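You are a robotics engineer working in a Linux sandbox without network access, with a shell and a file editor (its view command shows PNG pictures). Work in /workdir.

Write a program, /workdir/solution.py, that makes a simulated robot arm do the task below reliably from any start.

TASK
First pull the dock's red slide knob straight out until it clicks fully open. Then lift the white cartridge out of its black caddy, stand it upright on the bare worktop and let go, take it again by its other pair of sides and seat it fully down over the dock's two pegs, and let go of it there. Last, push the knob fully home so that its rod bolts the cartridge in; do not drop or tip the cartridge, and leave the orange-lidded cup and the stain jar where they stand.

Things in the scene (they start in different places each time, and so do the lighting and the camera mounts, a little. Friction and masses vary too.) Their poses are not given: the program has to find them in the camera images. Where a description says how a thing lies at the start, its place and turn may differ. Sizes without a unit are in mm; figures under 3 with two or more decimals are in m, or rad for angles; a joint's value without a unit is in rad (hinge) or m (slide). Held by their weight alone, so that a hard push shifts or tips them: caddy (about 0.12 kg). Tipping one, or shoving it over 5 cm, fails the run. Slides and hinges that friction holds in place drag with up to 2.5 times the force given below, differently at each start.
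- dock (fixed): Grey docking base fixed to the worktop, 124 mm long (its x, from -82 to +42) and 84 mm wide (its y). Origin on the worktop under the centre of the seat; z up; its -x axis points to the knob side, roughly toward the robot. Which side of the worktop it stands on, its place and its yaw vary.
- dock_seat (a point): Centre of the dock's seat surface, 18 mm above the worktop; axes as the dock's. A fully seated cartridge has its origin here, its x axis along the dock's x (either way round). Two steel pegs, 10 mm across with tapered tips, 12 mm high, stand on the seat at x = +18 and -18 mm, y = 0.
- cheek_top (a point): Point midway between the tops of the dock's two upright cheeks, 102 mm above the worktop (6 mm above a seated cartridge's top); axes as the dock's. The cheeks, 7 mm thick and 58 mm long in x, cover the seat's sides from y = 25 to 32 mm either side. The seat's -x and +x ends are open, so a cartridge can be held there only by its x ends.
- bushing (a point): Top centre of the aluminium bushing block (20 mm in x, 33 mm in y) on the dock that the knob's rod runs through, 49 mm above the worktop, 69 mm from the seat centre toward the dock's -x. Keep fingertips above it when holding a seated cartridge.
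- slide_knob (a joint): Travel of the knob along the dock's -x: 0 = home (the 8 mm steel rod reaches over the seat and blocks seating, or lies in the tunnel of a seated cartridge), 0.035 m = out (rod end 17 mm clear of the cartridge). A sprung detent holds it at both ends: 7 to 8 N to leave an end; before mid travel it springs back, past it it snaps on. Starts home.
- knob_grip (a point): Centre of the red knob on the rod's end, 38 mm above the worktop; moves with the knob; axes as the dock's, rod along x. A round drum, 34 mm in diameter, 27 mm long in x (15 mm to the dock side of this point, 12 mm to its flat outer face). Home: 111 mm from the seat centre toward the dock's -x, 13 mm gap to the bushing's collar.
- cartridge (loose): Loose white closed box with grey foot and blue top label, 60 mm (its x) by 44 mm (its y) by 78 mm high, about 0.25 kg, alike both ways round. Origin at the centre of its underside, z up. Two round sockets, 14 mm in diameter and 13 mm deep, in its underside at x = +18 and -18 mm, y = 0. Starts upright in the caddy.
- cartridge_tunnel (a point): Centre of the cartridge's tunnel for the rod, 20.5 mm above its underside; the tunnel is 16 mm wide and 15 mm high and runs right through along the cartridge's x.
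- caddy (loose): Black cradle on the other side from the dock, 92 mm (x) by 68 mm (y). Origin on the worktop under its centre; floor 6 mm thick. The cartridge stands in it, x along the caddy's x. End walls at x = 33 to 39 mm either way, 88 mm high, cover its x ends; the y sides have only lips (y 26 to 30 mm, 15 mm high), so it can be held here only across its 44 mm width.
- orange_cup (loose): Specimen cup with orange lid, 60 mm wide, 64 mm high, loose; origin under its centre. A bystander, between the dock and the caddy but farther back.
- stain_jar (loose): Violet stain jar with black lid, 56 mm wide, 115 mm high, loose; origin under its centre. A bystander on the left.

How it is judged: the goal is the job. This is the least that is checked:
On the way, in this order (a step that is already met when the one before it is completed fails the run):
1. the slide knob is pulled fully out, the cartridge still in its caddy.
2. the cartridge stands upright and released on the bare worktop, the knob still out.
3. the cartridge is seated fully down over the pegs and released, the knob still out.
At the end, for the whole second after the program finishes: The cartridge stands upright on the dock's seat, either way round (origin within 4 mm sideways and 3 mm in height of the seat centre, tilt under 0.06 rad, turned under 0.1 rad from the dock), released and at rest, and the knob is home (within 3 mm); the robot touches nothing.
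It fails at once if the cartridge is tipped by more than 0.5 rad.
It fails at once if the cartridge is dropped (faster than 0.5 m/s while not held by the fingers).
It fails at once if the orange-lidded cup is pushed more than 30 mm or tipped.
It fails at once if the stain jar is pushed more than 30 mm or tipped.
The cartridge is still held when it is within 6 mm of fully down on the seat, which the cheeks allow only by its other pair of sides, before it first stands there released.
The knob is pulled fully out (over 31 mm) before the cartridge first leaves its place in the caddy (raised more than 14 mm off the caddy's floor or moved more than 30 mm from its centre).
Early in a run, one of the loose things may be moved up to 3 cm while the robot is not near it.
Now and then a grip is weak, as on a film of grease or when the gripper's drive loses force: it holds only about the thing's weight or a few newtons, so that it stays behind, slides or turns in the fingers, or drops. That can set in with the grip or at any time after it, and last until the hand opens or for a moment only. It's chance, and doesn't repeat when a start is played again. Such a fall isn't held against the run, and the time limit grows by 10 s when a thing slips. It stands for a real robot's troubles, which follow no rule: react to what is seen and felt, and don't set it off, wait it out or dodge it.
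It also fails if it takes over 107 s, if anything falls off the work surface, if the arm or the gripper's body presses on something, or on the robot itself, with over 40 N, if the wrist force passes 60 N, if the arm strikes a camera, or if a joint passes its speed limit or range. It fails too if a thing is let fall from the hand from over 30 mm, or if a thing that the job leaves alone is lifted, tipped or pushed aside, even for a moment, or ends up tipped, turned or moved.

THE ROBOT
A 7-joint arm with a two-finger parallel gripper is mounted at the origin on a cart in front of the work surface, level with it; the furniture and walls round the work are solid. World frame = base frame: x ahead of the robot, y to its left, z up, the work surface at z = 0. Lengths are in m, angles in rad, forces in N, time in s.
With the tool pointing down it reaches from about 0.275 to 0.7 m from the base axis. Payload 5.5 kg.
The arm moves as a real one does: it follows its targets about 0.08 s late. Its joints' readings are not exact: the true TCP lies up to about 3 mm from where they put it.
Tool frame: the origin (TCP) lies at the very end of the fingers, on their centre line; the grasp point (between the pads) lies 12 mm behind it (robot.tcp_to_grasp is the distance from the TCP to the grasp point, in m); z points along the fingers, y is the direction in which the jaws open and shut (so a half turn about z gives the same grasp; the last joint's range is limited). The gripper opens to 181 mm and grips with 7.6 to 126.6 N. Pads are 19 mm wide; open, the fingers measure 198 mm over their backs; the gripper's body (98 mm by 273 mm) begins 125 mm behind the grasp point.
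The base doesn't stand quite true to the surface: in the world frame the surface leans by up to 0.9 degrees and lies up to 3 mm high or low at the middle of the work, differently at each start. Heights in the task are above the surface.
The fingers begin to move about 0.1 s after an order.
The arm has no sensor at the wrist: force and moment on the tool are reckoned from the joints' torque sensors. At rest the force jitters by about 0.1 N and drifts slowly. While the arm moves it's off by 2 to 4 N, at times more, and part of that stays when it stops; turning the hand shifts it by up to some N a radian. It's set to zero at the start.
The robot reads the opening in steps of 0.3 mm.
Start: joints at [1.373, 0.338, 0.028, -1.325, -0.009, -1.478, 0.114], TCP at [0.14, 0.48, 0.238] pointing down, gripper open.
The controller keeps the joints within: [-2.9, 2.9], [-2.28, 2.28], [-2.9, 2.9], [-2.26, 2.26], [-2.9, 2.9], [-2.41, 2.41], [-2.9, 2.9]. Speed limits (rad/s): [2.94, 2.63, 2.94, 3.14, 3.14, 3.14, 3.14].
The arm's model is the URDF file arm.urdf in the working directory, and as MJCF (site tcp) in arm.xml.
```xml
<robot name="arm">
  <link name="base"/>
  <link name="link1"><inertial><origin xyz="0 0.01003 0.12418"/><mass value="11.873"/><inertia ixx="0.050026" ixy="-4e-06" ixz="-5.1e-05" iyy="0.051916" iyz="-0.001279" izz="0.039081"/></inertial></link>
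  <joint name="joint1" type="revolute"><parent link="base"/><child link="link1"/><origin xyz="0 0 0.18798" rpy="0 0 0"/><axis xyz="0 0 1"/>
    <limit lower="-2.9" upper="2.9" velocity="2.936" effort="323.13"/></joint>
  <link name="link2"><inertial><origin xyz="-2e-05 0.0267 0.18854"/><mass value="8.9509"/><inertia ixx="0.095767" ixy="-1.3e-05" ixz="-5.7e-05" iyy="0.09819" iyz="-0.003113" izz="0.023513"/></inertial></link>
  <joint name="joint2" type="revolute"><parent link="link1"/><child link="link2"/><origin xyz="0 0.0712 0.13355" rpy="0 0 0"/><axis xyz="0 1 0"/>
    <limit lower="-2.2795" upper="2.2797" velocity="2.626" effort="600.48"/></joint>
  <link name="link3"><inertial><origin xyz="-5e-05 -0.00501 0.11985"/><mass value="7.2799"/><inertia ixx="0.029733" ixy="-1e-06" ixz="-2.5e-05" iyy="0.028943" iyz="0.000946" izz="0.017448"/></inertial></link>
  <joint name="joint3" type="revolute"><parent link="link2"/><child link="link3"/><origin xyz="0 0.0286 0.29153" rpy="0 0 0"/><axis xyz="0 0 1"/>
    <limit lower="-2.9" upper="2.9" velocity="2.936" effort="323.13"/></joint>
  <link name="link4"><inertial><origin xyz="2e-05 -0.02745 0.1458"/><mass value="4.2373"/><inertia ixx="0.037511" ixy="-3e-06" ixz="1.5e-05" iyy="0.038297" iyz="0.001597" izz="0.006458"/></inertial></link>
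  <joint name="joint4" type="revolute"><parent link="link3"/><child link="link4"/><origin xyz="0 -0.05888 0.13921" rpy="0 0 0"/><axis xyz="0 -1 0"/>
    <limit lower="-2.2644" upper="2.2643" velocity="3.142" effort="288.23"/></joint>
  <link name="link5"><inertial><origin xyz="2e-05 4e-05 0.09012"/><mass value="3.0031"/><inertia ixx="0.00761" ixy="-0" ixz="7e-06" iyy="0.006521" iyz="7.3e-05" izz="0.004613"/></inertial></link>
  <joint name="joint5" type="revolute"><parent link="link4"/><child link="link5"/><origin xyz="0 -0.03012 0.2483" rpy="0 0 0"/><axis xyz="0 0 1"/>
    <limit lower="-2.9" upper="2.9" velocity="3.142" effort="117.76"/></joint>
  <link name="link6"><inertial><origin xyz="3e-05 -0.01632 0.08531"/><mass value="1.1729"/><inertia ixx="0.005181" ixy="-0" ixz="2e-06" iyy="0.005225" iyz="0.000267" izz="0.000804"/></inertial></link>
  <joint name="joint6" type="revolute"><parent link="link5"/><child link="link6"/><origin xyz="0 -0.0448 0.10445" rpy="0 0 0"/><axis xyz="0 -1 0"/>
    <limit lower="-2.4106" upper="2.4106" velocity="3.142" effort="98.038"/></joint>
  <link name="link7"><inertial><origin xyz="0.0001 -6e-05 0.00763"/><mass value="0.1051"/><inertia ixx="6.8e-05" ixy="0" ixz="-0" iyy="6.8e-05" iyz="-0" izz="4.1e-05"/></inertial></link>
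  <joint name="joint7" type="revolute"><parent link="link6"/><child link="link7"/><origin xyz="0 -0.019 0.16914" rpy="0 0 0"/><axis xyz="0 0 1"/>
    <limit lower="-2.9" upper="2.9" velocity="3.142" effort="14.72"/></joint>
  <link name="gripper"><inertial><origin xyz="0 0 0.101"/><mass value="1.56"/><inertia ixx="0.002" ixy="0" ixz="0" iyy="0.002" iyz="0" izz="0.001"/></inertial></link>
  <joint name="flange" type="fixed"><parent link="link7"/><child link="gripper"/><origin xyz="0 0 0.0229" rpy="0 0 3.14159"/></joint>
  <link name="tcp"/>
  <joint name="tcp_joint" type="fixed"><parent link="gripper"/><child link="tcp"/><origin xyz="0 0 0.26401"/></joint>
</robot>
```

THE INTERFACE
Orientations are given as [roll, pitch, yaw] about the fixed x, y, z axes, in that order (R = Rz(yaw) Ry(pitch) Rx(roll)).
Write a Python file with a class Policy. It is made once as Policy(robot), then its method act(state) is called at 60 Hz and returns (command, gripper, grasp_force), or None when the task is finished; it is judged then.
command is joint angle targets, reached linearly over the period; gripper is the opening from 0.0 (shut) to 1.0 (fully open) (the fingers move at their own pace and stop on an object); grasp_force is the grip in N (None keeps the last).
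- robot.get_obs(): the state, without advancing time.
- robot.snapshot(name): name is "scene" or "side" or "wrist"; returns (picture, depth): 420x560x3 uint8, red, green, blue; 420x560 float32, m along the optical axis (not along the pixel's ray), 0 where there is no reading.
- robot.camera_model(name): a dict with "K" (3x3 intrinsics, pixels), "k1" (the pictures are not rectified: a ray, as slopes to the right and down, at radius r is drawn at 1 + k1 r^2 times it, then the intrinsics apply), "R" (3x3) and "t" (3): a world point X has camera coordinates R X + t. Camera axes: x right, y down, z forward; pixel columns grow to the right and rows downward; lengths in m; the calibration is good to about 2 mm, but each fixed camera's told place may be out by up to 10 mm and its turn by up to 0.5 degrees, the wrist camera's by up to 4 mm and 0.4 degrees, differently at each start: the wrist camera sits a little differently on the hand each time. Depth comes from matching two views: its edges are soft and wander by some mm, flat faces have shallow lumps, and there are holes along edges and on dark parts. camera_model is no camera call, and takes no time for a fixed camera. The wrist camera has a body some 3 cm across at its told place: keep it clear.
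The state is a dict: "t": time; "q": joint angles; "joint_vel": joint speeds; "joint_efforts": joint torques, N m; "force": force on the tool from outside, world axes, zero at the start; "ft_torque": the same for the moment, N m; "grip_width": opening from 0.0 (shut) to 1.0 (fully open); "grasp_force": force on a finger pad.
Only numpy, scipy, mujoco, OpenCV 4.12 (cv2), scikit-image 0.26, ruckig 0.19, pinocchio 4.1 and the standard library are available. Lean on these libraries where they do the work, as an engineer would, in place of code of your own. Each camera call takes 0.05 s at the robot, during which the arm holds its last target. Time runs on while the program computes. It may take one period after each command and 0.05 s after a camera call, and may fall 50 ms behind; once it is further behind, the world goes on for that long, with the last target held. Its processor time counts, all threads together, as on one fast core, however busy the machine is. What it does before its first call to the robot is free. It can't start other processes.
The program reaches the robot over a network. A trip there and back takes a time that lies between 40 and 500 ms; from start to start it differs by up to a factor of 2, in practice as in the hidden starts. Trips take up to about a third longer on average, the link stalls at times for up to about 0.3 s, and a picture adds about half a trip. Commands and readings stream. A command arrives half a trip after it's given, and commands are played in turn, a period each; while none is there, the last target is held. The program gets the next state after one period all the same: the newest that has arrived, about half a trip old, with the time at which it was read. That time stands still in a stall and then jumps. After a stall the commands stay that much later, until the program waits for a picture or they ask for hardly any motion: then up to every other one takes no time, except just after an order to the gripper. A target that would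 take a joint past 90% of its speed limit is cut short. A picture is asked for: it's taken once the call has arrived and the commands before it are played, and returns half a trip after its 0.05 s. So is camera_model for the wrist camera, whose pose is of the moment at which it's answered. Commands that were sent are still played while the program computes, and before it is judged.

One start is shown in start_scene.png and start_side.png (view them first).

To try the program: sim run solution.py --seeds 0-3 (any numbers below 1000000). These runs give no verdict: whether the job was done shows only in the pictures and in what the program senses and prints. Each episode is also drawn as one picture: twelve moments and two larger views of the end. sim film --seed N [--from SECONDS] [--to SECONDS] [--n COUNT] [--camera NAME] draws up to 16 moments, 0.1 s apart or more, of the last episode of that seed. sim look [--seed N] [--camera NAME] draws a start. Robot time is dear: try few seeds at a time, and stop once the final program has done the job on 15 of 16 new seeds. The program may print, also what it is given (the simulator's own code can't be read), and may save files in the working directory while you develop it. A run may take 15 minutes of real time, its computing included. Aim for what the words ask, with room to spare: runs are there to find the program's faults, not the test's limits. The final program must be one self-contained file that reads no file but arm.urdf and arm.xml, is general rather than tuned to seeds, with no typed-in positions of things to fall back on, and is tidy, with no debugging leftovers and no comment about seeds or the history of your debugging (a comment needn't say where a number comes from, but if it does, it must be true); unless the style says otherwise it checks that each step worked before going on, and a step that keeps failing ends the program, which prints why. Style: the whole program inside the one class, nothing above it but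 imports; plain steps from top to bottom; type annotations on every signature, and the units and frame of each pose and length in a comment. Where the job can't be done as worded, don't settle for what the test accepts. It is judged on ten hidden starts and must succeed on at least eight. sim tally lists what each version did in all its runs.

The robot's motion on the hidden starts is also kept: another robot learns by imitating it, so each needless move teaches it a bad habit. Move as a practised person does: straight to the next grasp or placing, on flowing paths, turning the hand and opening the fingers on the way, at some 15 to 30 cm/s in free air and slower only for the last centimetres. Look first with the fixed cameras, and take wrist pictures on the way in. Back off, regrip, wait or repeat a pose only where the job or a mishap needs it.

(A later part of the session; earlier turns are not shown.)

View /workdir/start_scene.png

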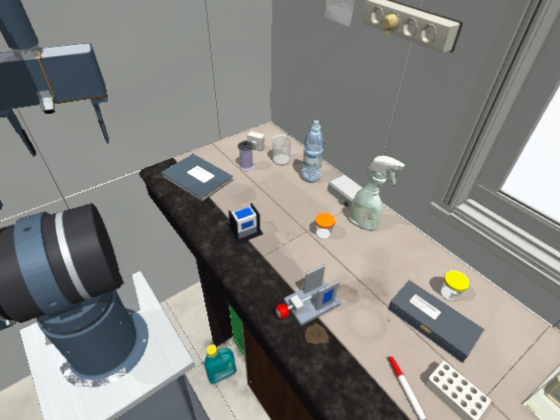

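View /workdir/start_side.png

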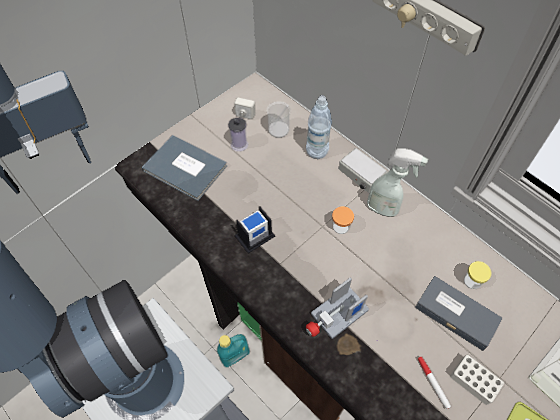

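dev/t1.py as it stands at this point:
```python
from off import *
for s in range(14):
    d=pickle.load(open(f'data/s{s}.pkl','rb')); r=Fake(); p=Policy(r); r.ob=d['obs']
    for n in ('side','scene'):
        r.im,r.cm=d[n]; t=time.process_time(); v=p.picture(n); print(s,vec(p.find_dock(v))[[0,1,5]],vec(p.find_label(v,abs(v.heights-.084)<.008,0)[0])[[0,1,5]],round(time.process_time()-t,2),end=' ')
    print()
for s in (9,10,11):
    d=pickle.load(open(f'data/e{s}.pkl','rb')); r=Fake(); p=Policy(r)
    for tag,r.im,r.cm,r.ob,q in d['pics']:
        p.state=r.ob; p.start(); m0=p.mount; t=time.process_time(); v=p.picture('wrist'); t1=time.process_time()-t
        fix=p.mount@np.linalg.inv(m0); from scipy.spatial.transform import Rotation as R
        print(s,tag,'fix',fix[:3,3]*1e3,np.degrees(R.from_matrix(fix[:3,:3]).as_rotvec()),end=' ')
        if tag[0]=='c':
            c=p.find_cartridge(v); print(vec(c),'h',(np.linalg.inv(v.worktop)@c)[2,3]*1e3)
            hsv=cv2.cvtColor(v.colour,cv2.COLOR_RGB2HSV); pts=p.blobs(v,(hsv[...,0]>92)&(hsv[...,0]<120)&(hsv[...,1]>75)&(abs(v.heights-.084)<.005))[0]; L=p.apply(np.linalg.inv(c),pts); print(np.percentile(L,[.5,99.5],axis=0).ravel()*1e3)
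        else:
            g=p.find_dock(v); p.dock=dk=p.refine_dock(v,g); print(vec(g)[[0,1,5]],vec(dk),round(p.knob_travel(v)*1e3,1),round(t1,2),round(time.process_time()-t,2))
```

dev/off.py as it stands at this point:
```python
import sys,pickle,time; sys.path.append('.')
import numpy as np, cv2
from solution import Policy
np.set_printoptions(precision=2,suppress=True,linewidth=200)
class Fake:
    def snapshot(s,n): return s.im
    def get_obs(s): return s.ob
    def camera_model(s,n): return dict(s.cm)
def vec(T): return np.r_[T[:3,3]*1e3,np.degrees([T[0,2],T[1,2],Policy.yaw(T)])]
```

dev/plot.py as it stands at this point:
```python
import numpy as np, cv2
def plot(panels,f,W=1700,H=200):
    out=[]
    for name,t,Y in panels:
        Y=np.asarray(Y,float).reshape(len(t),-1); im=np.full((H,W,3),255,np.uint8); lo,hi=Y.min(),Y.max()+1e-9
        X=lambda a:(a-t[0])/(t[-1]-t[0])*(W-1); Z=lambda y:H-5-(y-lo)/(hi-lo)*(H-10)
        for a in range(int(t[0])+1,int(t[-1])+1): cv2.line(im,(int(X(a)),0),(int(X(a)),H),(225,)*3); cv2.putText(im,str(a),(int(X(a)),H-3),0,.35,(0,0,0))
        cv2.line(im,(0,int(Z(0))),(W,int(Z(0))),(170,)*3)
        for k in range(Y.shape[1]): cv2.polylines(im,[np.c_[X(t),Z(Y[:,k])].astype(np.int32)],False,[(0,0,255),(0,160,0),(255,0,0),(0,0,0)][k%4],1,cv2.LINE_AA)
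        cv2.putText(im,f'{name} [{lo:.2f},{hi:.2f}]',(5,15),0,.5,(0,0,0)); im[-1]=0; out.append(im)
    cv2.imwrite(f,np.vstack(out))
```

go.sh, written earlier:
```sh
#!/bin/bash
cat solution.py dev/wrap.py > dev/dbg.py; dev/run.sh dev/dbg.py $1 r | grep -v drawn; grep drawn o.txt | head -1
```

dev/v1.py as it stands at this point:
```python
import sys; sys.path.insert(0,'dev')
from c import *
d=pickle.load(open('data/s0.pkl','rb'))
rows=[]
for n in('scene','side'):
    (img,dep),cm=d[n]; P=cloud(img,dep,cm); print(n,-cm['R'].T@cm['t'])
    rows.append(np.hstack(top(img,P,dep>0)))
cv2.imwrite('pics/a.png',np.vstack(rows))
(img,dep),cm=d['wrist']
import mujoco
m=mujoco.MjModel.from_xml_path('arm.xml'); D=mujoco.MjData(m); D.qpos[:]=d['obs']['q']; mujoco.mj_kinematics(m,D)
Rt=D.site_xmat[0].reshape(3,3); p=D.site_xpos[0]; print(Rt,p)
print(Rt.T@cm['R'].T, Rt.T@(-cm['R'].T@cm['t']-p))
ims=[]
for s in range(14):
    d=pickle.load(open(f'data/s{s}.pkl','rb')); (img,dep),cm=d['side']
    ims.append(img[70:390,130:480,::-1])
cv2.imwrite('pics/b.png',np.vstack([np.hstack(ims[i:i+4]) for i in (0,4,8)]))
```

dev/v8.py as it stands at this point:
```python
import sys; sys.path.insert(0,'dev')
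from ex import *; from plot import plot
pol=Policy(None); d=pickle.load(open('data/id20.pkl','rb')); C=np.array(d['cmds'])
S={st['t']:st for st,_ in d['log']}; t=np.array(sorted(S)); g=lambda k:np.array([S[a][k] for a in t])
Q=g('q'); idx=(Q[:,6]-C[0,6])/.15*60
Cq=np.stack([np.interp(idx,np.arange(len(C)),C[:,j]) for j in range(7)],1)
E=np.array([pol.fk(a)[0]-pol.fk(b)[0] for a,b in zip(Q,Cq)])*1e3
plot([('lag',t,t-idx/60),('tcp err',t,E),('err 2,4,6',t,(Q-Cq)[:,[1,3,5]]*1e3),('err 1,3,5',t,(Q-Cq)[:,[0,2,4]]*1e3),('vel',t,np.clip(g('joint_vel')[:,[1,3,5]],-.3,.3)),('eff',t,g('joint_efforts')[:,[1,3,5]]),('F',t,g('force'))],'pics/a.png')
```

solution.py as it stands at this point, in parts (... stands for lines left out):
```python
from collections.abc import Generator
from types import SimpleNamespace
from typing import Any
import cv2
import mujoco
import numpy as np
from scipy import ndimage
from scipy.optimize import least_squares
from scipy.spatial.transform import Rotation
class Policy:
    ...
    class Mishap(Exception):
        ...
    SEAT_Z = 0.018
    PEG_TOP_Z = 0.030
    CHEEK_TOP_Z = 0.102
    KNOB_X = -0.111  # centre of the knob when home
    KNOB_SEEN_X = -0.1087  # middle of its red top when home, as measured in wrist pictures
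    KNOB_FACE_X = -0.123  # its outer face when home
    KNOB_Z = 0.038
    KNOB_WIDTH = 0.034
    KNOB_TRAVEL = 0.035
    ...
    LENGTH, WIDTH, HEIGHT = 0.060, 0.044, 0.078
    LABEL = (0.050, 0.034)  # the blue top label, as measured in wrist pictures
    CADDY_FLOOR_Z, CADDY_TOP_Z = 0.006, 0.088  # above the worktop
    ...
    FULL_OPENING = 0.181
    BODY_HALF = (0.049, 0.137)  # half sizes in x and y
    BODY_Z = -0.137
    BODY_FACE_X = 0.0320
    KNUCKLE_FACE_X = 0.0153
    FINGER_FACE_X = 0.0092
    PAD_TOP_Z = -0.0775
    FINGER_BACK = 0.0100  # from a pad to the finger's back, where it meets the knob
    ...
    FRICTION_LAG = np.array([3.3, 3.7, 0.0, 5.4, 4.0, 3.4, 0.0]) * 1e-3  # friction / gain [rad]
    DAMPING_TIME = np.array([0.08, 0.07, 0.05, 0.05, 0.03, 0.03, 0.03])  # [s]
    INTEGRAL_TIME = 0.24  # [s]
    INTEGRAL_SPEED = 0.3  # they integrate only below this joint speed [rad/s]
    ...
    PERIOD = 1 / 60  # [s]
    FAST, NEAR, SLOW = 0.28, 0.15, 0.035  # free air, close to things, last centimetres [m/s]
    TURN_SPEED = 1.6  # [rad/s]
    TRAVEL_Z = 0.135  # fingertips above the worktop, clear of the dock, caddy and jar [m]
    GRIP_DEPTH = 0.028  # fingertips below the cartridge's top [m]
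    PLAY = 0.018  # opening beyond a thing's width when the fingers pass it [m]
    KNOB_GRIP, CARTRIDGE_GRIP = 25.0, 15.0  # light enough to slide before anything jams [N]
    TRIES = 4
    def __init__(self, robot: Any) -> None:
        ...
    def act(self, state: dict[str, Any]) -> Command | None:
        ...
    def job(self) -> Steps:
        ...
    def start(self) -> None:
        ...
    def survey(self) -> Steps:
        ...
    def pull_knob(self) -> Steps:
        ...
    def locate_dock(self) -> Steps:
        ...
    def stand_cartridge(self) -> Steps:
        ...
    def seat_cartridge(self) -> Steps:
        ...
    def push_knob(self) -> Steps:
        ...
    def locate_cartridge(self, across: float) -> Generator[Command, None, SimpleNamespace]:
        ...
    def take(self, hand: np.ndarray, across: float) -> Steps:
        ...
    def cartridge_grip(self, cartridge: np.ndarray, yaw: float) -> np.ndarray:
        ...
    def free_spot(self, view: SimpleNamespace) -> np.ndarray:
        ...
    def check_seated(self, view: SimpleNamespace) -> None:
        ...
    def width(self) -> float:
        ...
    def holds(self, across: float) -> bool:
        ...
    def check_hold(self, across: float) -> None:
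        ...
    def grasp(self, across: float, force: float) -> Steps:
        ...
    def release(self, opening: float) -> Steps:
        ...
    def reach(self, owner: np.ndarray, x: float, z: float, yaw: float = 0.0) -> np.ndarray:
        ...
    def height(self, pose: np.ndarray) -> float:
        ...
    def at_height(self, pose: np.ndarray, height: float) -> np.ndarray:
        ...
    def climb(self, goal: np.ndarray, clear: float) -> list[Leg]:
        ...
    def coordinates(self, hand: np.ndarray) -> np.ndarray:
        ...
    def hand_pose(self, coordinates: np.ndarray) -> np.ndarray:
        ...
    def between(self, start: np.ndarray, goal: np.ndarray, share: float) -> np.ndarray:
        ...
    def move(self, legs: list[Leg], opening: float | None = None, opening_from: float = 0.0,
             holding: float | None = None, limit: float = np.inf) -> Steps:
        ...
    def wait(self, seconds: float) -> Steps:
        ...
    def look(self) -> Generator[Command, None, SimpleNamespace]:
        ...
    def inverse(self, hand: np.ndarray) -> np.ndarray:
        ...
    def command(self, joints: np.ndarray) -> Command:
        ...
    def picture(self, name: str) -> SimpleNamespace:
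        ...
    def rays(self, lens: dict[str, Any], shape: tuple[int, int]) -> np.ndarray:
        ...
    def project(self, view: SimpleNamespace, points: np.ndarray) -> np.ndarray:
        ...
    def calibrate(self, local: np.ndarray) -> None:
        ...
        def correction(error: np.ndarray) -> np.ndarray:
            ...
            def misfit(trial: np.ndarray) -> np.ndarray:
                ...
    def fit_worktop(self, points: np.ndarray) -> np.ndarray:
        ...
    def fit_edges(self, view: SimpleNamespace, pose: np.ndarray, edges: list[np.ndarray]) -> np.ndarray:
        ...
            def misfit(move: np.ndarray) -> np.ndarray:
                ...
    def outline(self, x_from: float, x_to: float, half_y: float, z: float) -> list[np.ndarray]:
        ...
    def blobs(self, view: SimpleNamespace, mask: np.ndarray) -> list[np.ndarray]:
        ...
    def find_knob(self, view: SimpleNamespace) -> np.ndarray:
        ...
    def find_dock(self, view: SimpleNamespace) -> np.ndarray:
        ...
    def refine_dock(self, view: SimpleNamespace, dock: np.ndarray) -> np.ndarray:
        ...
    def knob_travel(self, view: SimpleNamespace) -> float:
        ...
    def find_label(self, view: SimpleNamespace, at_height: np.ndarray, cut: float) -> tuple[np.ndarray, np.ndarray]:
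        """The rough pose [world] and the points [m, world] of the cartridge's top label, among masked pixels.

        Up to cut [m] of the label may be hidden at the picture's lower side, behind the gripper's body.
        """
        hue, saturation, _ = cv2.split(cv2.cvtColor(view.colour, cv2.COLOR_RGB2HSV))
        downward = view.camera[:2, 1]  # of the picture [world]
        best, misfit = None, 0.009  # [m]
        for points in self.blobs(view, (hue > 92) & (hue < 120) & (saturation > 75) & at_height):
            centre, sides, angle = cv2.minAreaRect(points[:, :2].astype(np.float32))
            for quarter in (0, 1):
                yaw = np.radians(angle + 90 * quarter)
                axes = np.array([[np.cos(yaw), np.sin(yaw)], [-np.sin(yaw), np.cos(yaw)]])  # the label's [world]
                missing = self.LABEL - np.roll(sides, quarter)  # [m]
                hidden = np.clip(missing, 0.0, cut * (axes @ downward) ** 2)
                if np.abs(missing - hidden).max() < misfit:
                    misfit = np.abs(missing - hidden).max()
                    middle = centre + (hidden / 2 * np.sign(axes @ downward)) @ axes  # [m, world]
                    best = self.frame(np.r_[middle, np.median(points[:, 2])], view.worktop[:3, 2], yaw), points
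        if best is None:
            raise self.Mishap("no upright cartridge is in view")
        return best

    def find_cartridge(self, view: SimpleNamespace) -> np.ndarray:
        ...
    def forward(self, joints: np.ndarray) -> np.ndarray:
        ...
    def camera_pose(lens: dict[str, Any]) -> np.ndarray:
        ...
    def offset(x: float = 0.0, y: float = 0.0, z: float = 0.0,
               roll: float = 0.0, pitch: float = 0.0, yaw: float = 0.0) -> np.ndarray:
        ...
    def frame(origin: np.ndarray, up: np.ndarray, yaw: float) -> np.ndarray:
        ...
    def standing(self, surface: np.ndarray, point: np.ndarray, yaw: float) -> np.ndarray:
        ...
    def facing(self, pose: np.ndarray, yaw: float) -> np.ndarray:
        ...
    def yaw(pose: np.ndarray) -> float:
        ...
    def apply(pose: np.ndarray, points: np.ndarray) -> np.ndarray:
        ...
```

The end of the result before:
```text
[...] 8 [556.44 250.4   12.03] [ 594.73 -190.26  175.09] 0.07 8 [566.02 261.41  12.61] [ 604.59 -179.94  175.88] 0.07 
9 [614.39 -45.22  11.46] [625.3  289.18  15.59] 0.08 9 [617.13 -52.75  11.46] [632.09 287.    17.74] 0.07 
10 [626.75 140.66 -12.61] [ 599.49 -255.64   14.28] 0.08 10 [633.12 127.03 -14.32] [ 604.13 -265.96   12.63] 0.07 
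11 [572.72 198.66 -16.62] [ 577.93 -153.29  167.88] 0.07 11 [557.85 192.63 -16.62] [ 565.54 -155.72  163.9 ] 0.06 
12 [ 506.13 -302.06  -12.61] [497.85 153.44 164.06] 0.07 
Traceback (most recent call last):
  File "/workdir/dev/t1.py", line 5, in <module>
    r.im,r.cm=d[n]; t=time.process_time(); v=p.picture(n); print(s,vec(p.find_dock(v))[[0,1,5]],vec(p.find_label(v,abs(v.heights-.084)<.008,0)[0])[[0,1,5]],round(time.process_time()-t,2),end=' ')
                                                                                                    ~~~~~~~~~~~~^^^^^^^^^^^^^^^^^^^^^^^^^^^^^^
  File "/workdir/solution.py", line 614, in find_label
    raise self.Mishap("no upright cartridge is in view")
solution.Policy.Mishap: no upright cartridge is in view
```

```bash
cd /workdir; sed -i 's/best, misfit = None, 0.009/best, misfit = None, 0.016/' solution.py; OMP_NUM_THREADS=1 python dev/t1.py | tail -n +13
```

```text
12 [ 506.13 -302.06  -12.61] [497.85 153.44 164.06] 0.07 12 [ 513.39 -310.81  -11.46] [510.11 146.55 163.55] 0.06 
13 [ 564.55 -100.78   -9.74] [623.69 281.31 154.8 ] 0.08 13 [571.62 -97.61  -8.59] [629.61 282.14 149.14] 0.06 
9 k140 fix [-0.64 -1.55  1.39] [-0.13 -0.22  0.09] [624.73 -53.18  11.46] [623.09 -55.13  -2.76   0.68   0.17  11.06] 0.2 0.08 0.12
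9 k80 fix [-0.72 -1.43  1.46] [-0.19 -0.25  0.09] [622.99 -55.    10.89] [621.25 -56.68  -2.74   0.75   0.22  10.92] -0.0 0.08 0.12
9 d170 fix [-0.5  -1.61  1.64] [-0.02 -0.18  0.06] [623.96 -52.61  11.46] [621.84 -54.87  -5.11   0.92   0.02  11.25] -0.4 0.07 0.12
9 c130 fix [-0.48 -1.6   1.72] [-0.11 -0.16  0.18] [635.11 276.59   3.56   0.61   0.1   17.78] h 6.614938488460852
[-25.9  -17.98  76.32  24.92  17.01  79.74]
10 k140 fix [ 2.06  2.71 -1.8 ] [-0.11  0.06  0.14] [634.23 128.4  -14.32] [632.51 128.48  -0.58   0.55  -0.72 -14.16] 0.5 0.08 0.12
10 k80 fix [ 2.08  2.65 -1.97] [-0.12  0.06  0.12] [630.83 125.9  -14.32] [628.66 125.99  -2.07   0.82  -0.64 -14.23] -0.1 0.08 0.13
10 d170 fix [ 1.97  2.74 -1.73] [-0.19  0.03  0.08] [633.1  125.19 -14.32] [630.6  125.37  -3.37   0.99  -0.54 -13.82] -0.4 0.07 0.12
10 c130 fix [ 1.94  2.52 -1.86] [-0.05  0.01  0.19] [ 601.15 -266.47    3.08    0.73   -0.81   15.94] h 6.90130514898495
[-25.18 -17.84  76.25  25.34  17.28  79.76]
11 k140 fix [ 3.02 -1.7  -1.01] [ 0.25  0.08 -0.  ] [569.89 194.8  -18.91] [567.97 195.15  -7.9    0.     0.18 -19.  ] 0.2 0.08 0.12
11 k80 fix [ 3.09 -1.86 -1.32] [0.34 0.12 0.09] [570.03 194.87 -18.91] [567.78 194.92  -6.23  -0.12   0.04 -19.18] -0.3 0.07 0.12
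11 d170 fix [ 3.24 -1.58 -1.27] [ 0.12  0.17 -0.02] [572.69 195.24 -18.91] [570.01 194.64  -5.36  -0.26   0.01 -18.86] -0.3 0.07 0.12
11 c130 fix [ 3.02 -1.66 -1.21] [0.18 0.09 0.13] [ 570.43 -155.13    2.64   -0.22    0.03  -16.59] h 6.9191433622527105
[-26.09 -17.38  76.26  25.06  17.79  79.84]
```

```bash
cd /workdir; time dev/go.sh 9-10
```

```text
seed 9: ran (33.56 s, 0.58 s of it while the program computed)
  peaks (forces smoothed over 0.04 s; joint_speed as a share of its limit): {'wrist_N': 33.76, 'joint_speed': 0.42}
  printed:
    stand_cartridge, try 1: no upright cartridge is in view
    stand_cartridge, try 2: too little of the outline is in view
    stand_cartridge, try 3: no upright cartridge is in view
    stand_cartridge, try 4: too little of the outline is in view
    Stopped: stand_cartridge failed 4 times.
seed 10: ran (34.93 s, 0.7 s of it while the program computed)
  peaks (forces smoothed over 0.04 s; joint_speed as a share of its limit): {'wrist_N': 24.69, 'joint_speed': 0.32}
  printed:
    stand_cartridge, try 1: the cartridge does not stand flat on the worktop
    stand_cartridge, try 2: too little of the outline is in view
    stand_cartridge, try 3: too little of the outline is in view
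    stand_cartridge, try 4: too little of the outline is in view
    Stopped: stand_cartridge failed 4 times.
2 run
seed 9 drawn, picture: /workdir/pics/film_21_9.png

real	0m33.797s
user	0m0.051s
sys	0m0.010s
```

```bash
cd /workdir; cat > dev/show.py <<'E'
from off import *
from plot import plot
s=sys.argv[1]; d=pickle.load(open(f'data/r{s}.pkl','rb')); p=Policy(None)
ims=[]
for n,im,ob,i,cm in d['pics']:
    if n=='wrist':
        a=im[0][30:310,100:460,::-1].copy(); cv2.putText(a,'%.1f'%ob['t'],(5,20),0,.6,(0,0,255),2); ims.append(a)
        print(round(ob['t'],2),'v',ob['joint_vel']*1e3,'err',(p.forward(ob['q'])-p.forward(d['log'][i-1][2]))[:3,3]*1e3,'z',round(p.forward(ob['q'])[2,3]*1e3,1),'w',round(ob['grip_width']*181,1))
while len(ims)%4: ims.append(ims[0]*0)
cv2.imwrite('pics/b.png',np.vstack([np.hstack(ims[i:i+4]) for i in range(0,len(ims),4)]))
S={st['t']:st for st,_,_ in d['log']}; t=np.array(sorted(S))
if len(sys.argv)>2: t=t[(t>float(sys.argv[2]))&(t<float(sys.argv[3]))]
g=lambda k:np.array([S[a][k] for a in t])
X=np.array([p.forward(q)[:3,3] for q in g('q')]); C=np.array([p.forward(q)[:3,3] for _,_,q in d['log']])
from scipy.spatial import cKDTree
Cd=np.stack([np.interp(np.arange(0,len(C)-1,.05),np.arange(len(C)),C[:,k]) for k in range(3)],1)
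dev=(X-Cd[cKDTree(Cd).query(X)[1]])*1e3
plot([('z',t,X[:,2]*1e3),('speed',t,np.linalg.norm(np.gradient(X,t,axis=0),axis=1)),('path dev',t,np.clip(dev,-4,4)),('F',t,g('force')),('width',t,np.minimum(g('grip_width')*181,100)),('grip',t,g('grasp_force'))],'pics/a.png')
E
python dev/show.py 9
```

View /workdir/pics/a.png

View /workdir/pics/b.png

```text
3.67 v [10.84 -0.91 -0.03 -0.22  1.12  0.7  -3.41] err [-0.34 -0.93 -0.89] z 134.1 w 69.9
7.08 v [ 0.89  0.5  -0.27 -0.72  5.94  1.27 -6.18] err [-0.27 -0.59 -0.68] z 28.9 w 61.8
9.72 v [ -8.56 -12.72  -0.16  -1.01  -0.91  -3.26   6.53] err [0.08 2.65 1.57] z 132.7 w 62.0
14.46 v [ -0.07   6.17   1.85   1.16 -18.94   0.75   0.05] err [0.54 0.86 0.65] z 49.4 w 89.9
15.67 v [-0.12 18.07 -0.14 -0.03  0.3   1.02 -4.65] err [1.8  0.12 2.01] z 136.2 w 62.0
20.23 v [ 5.19 -1.14  2.23 -0.85 -1.18  1.47 -0.47] err [ 0.31 -0.38  0.47] z 44.5 w 89.3
21.52 v [ 0.48 -0.5  -0.6   0.68  0.23  0.42 -0.18] err [0.99 0.52 0.54] z 130.0 w 62.0
26.3 v [  1.06   0.65   0.39   0.77   0.43  -0.82 -19.3 ] err [ 0.28 -0.13  0.35] z 48.2 w 91.0
27.49 v [ 0.38 20.02 -0.07 -1.1   1.36  0.89  0.27] err [1.8  0.08 1.68] z 135.0 w 62.0
32.09 v [-1.28 -3.19 -0.1   0.69  1.71  0.7   0.11] err [ 0.28 -0.08  0.42] z 45.1 w 89.9
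```

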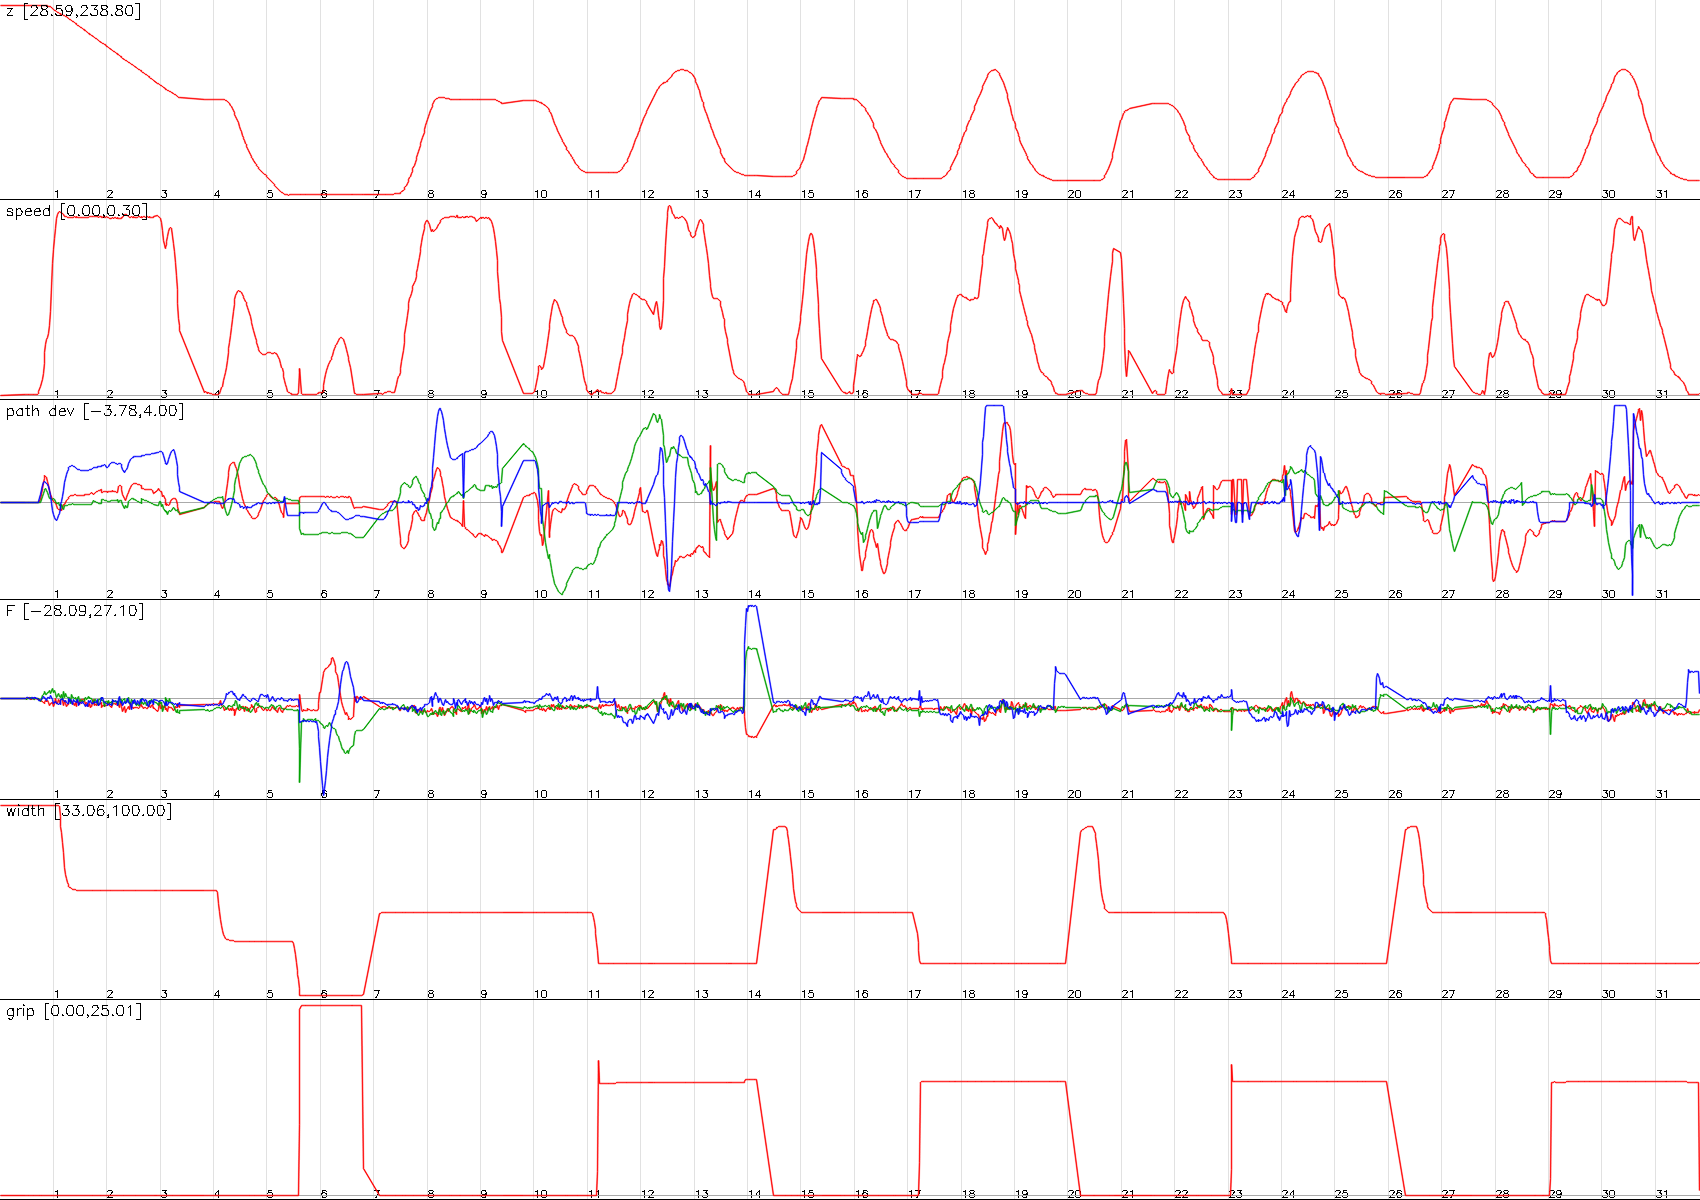

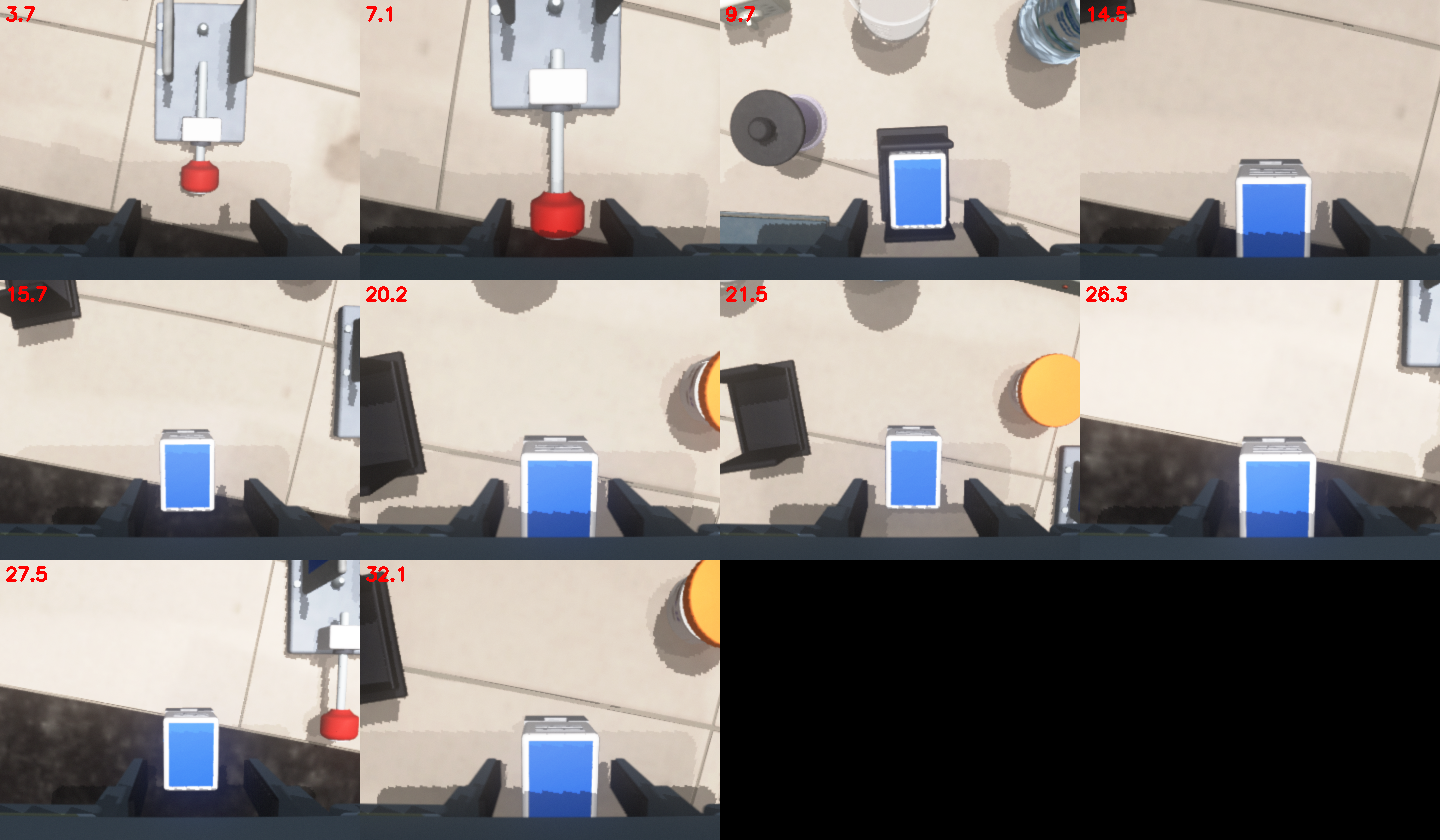

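```bash
cd /workdir; cat > dev/servo.py <<'E'
import numpy as np, mujoco
from scipy import signal
M=mujoco.MjModel.from_xml_path('arm.xml'); D=mujoco.MjData(M)
class Servo:
    def __init__(s,q,P=None):
        s.P=dict(kp=np.array([4700,8400,4700,4000,1500,1320,300.]),kd=np.array([400,590,300,185,33,33,5.]),F=np.array([15.5,31,15,21.7,6.5,4.5,.5]),ff=1.,w=40.,th=.3,ti=.24,visc=0.,st=1.0); s.P.update(P or {})
        s.q=q.copy(); s.v=np.zeros(7); s.r=q.copy(); s.rv=np.zeros(7); s.I=np.zeros(7); s.last=q.copy(); s.buf=[q.copy()]*8; s.u=np.zeros(7); s.g=np.zeros(7)
    def tick(s,c):
        P=s.P; dt=1/240; D.qpos[:]=s.q; D.qvel[:]=0; mujoco.mj_forward(M,D); Mm=np.zeros((7,7))
        for j in range(7): mujoco.mj_mulM(M,D,Mm[j],np.eye(7)[j])
        s.g=D.qfrc_bias.copy(); Mi=np.linalg.inv(Mm); f=np.zeros(7)
        for k in range(4):
            s.buf.append(s.last+(c-s.last)*(k+1)/4); x=s.buf.pop(0); w=P['w']
            a=w*w*(x-s.r)-2*w*s.rv; s.rv+=a*dt; s.r+=s.rv*dt
            e=s.r-s.q
            if abs(s.rv).max()<P['th']: s.I+=P['kp']*e*dt/P['ti']
            u=P['kp']*e+P['kd']*(s.rv-s.v)+s.I+P['ff']*Mm@a; s.u=u
            Fl=P['F']*(1+P['visc']*abs(s.v)); v=s.v+Mi@(u+f)*dt
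            for _ in range(3):
                for j in range(7):
                    n=np.clip(f[j]-v[j]/(Mi[j,j]*dt),-Fl[j],Fl[j]); v+=Mi[:,j]*(n-f[j])*dt; f[j]=n
            s.v=v; s.q=s.q+v*dt
        s.last=c.copy()
E
cat > dev/v14.py <<'E'
from off import *; from plot import plot; from servo import *
from scipy import ndimage as ni
for sd in (20,21):
  d=pickle.load(open(f'data/id{sd}.pkl','rb')); C=np.array(d['cmds'])
  S={st['t']:st for st,_ in d['log']}; t=np.array(sorted(S)); g=lambda k:np.array([S[a][k] for a in t])
  Q=g('q'); V=g('joint_vel'); U=g('joint_efforts'); idx=(Q[:,6]-C[0,6])/.15*60
  print(np.c_[t,V[:,6]][:22].T)
  if sd==20: k=(t>6.55)&(t<6.95); print(np.c_[t,V[:,6]][k].T)
  Cf=ni.gaussian_filter1d(C,2.1,axis=0); Cq=np.stack([np.interp(idx,np.arange(len(C)),Cf[:,j]) for j in range(7)],1)
  Vc=np.gradient(Cq,t,axis=0); Ac=ni.gaussian_filter1d(np.gradient(Vc,t,axis=0),1,axis=0); G=[];MA=[]
  for q,v,a in zip(Q,V,Ac):
    D.qpos[:]=q; D.qvel[:]=v; mujoco.mj_forward(M,D); G.append(D.qfrc_bias.copy()); r=np.zeros(7); mujoco.mj_mulM(M,D,r,a); MA.append(r)
  U=U-G; MA=np.array(MA); e=Cq-Q; dt=np.gradient(t)
  for j in (0,1,3,5):
    for th in (.2,.25,.3,.35,.4):
      I=np.cumsum(e[:,j]*dt*(abs(Vc).max(1)<th)); k=((t>8)&(t<12))|((t>.35)&(t<2.05)&(sd==20)); seg=t>5
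      A=np.c_[e[:,j],Vc[:,j]-V[:,j],I,MA[:,j],Vc[:,j],seg,~seg][k]; c=np.linalg.lstsq(A,U[k,j],rcond=None)[0]; print(sd,j+1,th,c[:5],np.std(A@c-U[k,j]).round(2))
E
OMP_NUM_THREADS=1 python dev/v14.py
```

```text
[[ 0.    0.02  0.03  0.06  0.07  0.1   0.12  0.12  0.14  0.16  0.18  0.2   0.22  0.23  0.25  0.27  0.29  0.31  0.33  0.34  0.36  0.38]
 [ 0.    0.   -0.   -0.    0.   -0.   -0.   -0.   -0.    0.    0.1   0.15  0.16  0.15  0.14  0.14  0.15  0.15  0.15  0.16  0.15  0.16]]
[[6.6  6.62 6.64 6.66 6.68 6.7  6.72 6.73 6.78 6.8  6.82 6.83 6.85 6.87 6.88 6.89 6.91 6.92 6.94]
 [0.15 0.15 0.13 0.1  0.06 0.07 0.09 0.12 0.14 0.14 0.14 0.15 0.15 0.15 0.15 0.15 0.15 0.15 0.15]]
20 1 0.2 [ 4262.05   346.01 18415.5      0.43    22.04] 0.78
20 1 0.25 [ 4169.57   340.77 18081.38     0.44    22.25] 0.72
20 1 0.3 [ 4183.24   350.85 17784.05     0.43    19.61] 0.66
20 1 0.35 [ 3979.45   337.19 17541.83     0.46    17.24] 0.61
20 1 0.4 [ 3987.57   352.38 17462.07     0.46    11.67] 0.67
20 2 0.2 [11139.5    370.9  70082.6      0.13   -54.67] 5.51
20 2 0.25 [10315.21   462.8  54146.12     0.16   -25.43] 3.83
20 2 0.3 [ 9109.85   583.72 37629.33     0.2     16.27] 2.26
20 2 0.35 [ 7269.72   675.2  16100.59     0.27    75.72] 5.95
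20 2 0.4 [ 7272.47   674.04 16105.37     0.28    76.26] 5.95
20 4 0.2 [ 3613.17   166.08 33118.7      0.04    19.92] 2.9
20 4 0.25 [ 3736.53   175.06 25086.42     0.14    14.89] 2.14
20 4 0.3 [ 3998.01   181.82 17831.29     0.29    10.47] 1.36
20 4 0.35 [ 4205.56   131.72 10384.19     0.63    11.39] 1.48
20 4 0.4 [ 4219.27   131.22 10392.88     0.64    11.3 ] 1.47
20 6 0.2 [1479.86   36.   8667.3    -0.32   -0.79] 0.38
20 6 0.25 [1485.82   33.68 7169.13    0.08   -0.69] 0.38
20 6 0.3 [1496.05   30.98 5749.68    0.75   -0.13] 0.31
20 6 0.35 [1473.19   20.94 3283.72    2.17    1.34] 0.5
20 6 0.4 [1475.17   20.87 3282.29    2.17    1.32] 0.5
[[ 0.    0.01  0.03  0.04  0.05  0.07  0.09  0.11  0.12  0.13  0.15  0.17  0.19  0.21  0.23  0.24  0.26  0.28  0.29  0.31  0.33  0.34]
 [-0.   -0.   -0.    0.   -0.   -0.    0.    0.    0.   -0.    0.03  0.1   0.16  0.16  0.15  0.14  0.15  0.14  0.13  0.12  0.12  0.13]]
21 1 0.2 [ 4508.72    76.44 18267.21     0.17     1.04] 0.4
21 1 0.25 [ 4435.31    75.94 18326.7      0.04   146.13] 0.38
21 1 0.3 [ 4310.09    69.45 18310.22    -0.25   250.24] 0.37
21 1 0.35 [ 4118.81    41.53 17200.18    -1.03   -36.51] 0.56
21 1 0.4 [ 4118.81    41.53 17200.18    -1.03   -36.51] 0.56
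21 2 0.2 [11560.14   609.16 67807.74    -1.24  -129.69] 5.38
21 2 0.25 [10543.6    602.98 49818.75    -0.56   -98.38] 3.62
21 2 0.3 [ 9408.6    625.73 35437.96     0.1    -47.96] 2.32
21 2 0.35 [ 6257.66   677.29 16480.57     0.54   216.76] 7.15
21 2 0.4 [ 6257.66   677.29 16480.57     0.54   216.76] 7.15
21 4 0.2 [ 3698.95   174.11 35636.13    -0.37    20.34] 2.85
21 4 0.25 [ 3647.63   192.25 24347.93    -0.04    12.61] 1.36
21 4 0.3 [ 3991.52   187.66 17479.93     0.2      8.28] 0.57
21 4 0.35 [ 4278.8    107.26 10541.33     0.76    10.6 ] 1.49
21 4 0.4 [ 4278.8    107.26 10541.33     0.76    10.6 ] 1.49
21 6 0.2 [1175.23   37.73 8754.62    0.02    2.46] 0.18
21 6 0.25 [1255.26   34.75 6825.16    0.44    1.56] 0.16
21 6 0.3 [1290.09   31.16 5472.21    1.05    2.  ] 0.12
21 6 0.35 [1248.79   20.83 3233.64    2.47    3.69] 0.5
21 6 0.4 [1248.79   20.83 3233.64    2.47    3.69] 0.5
```

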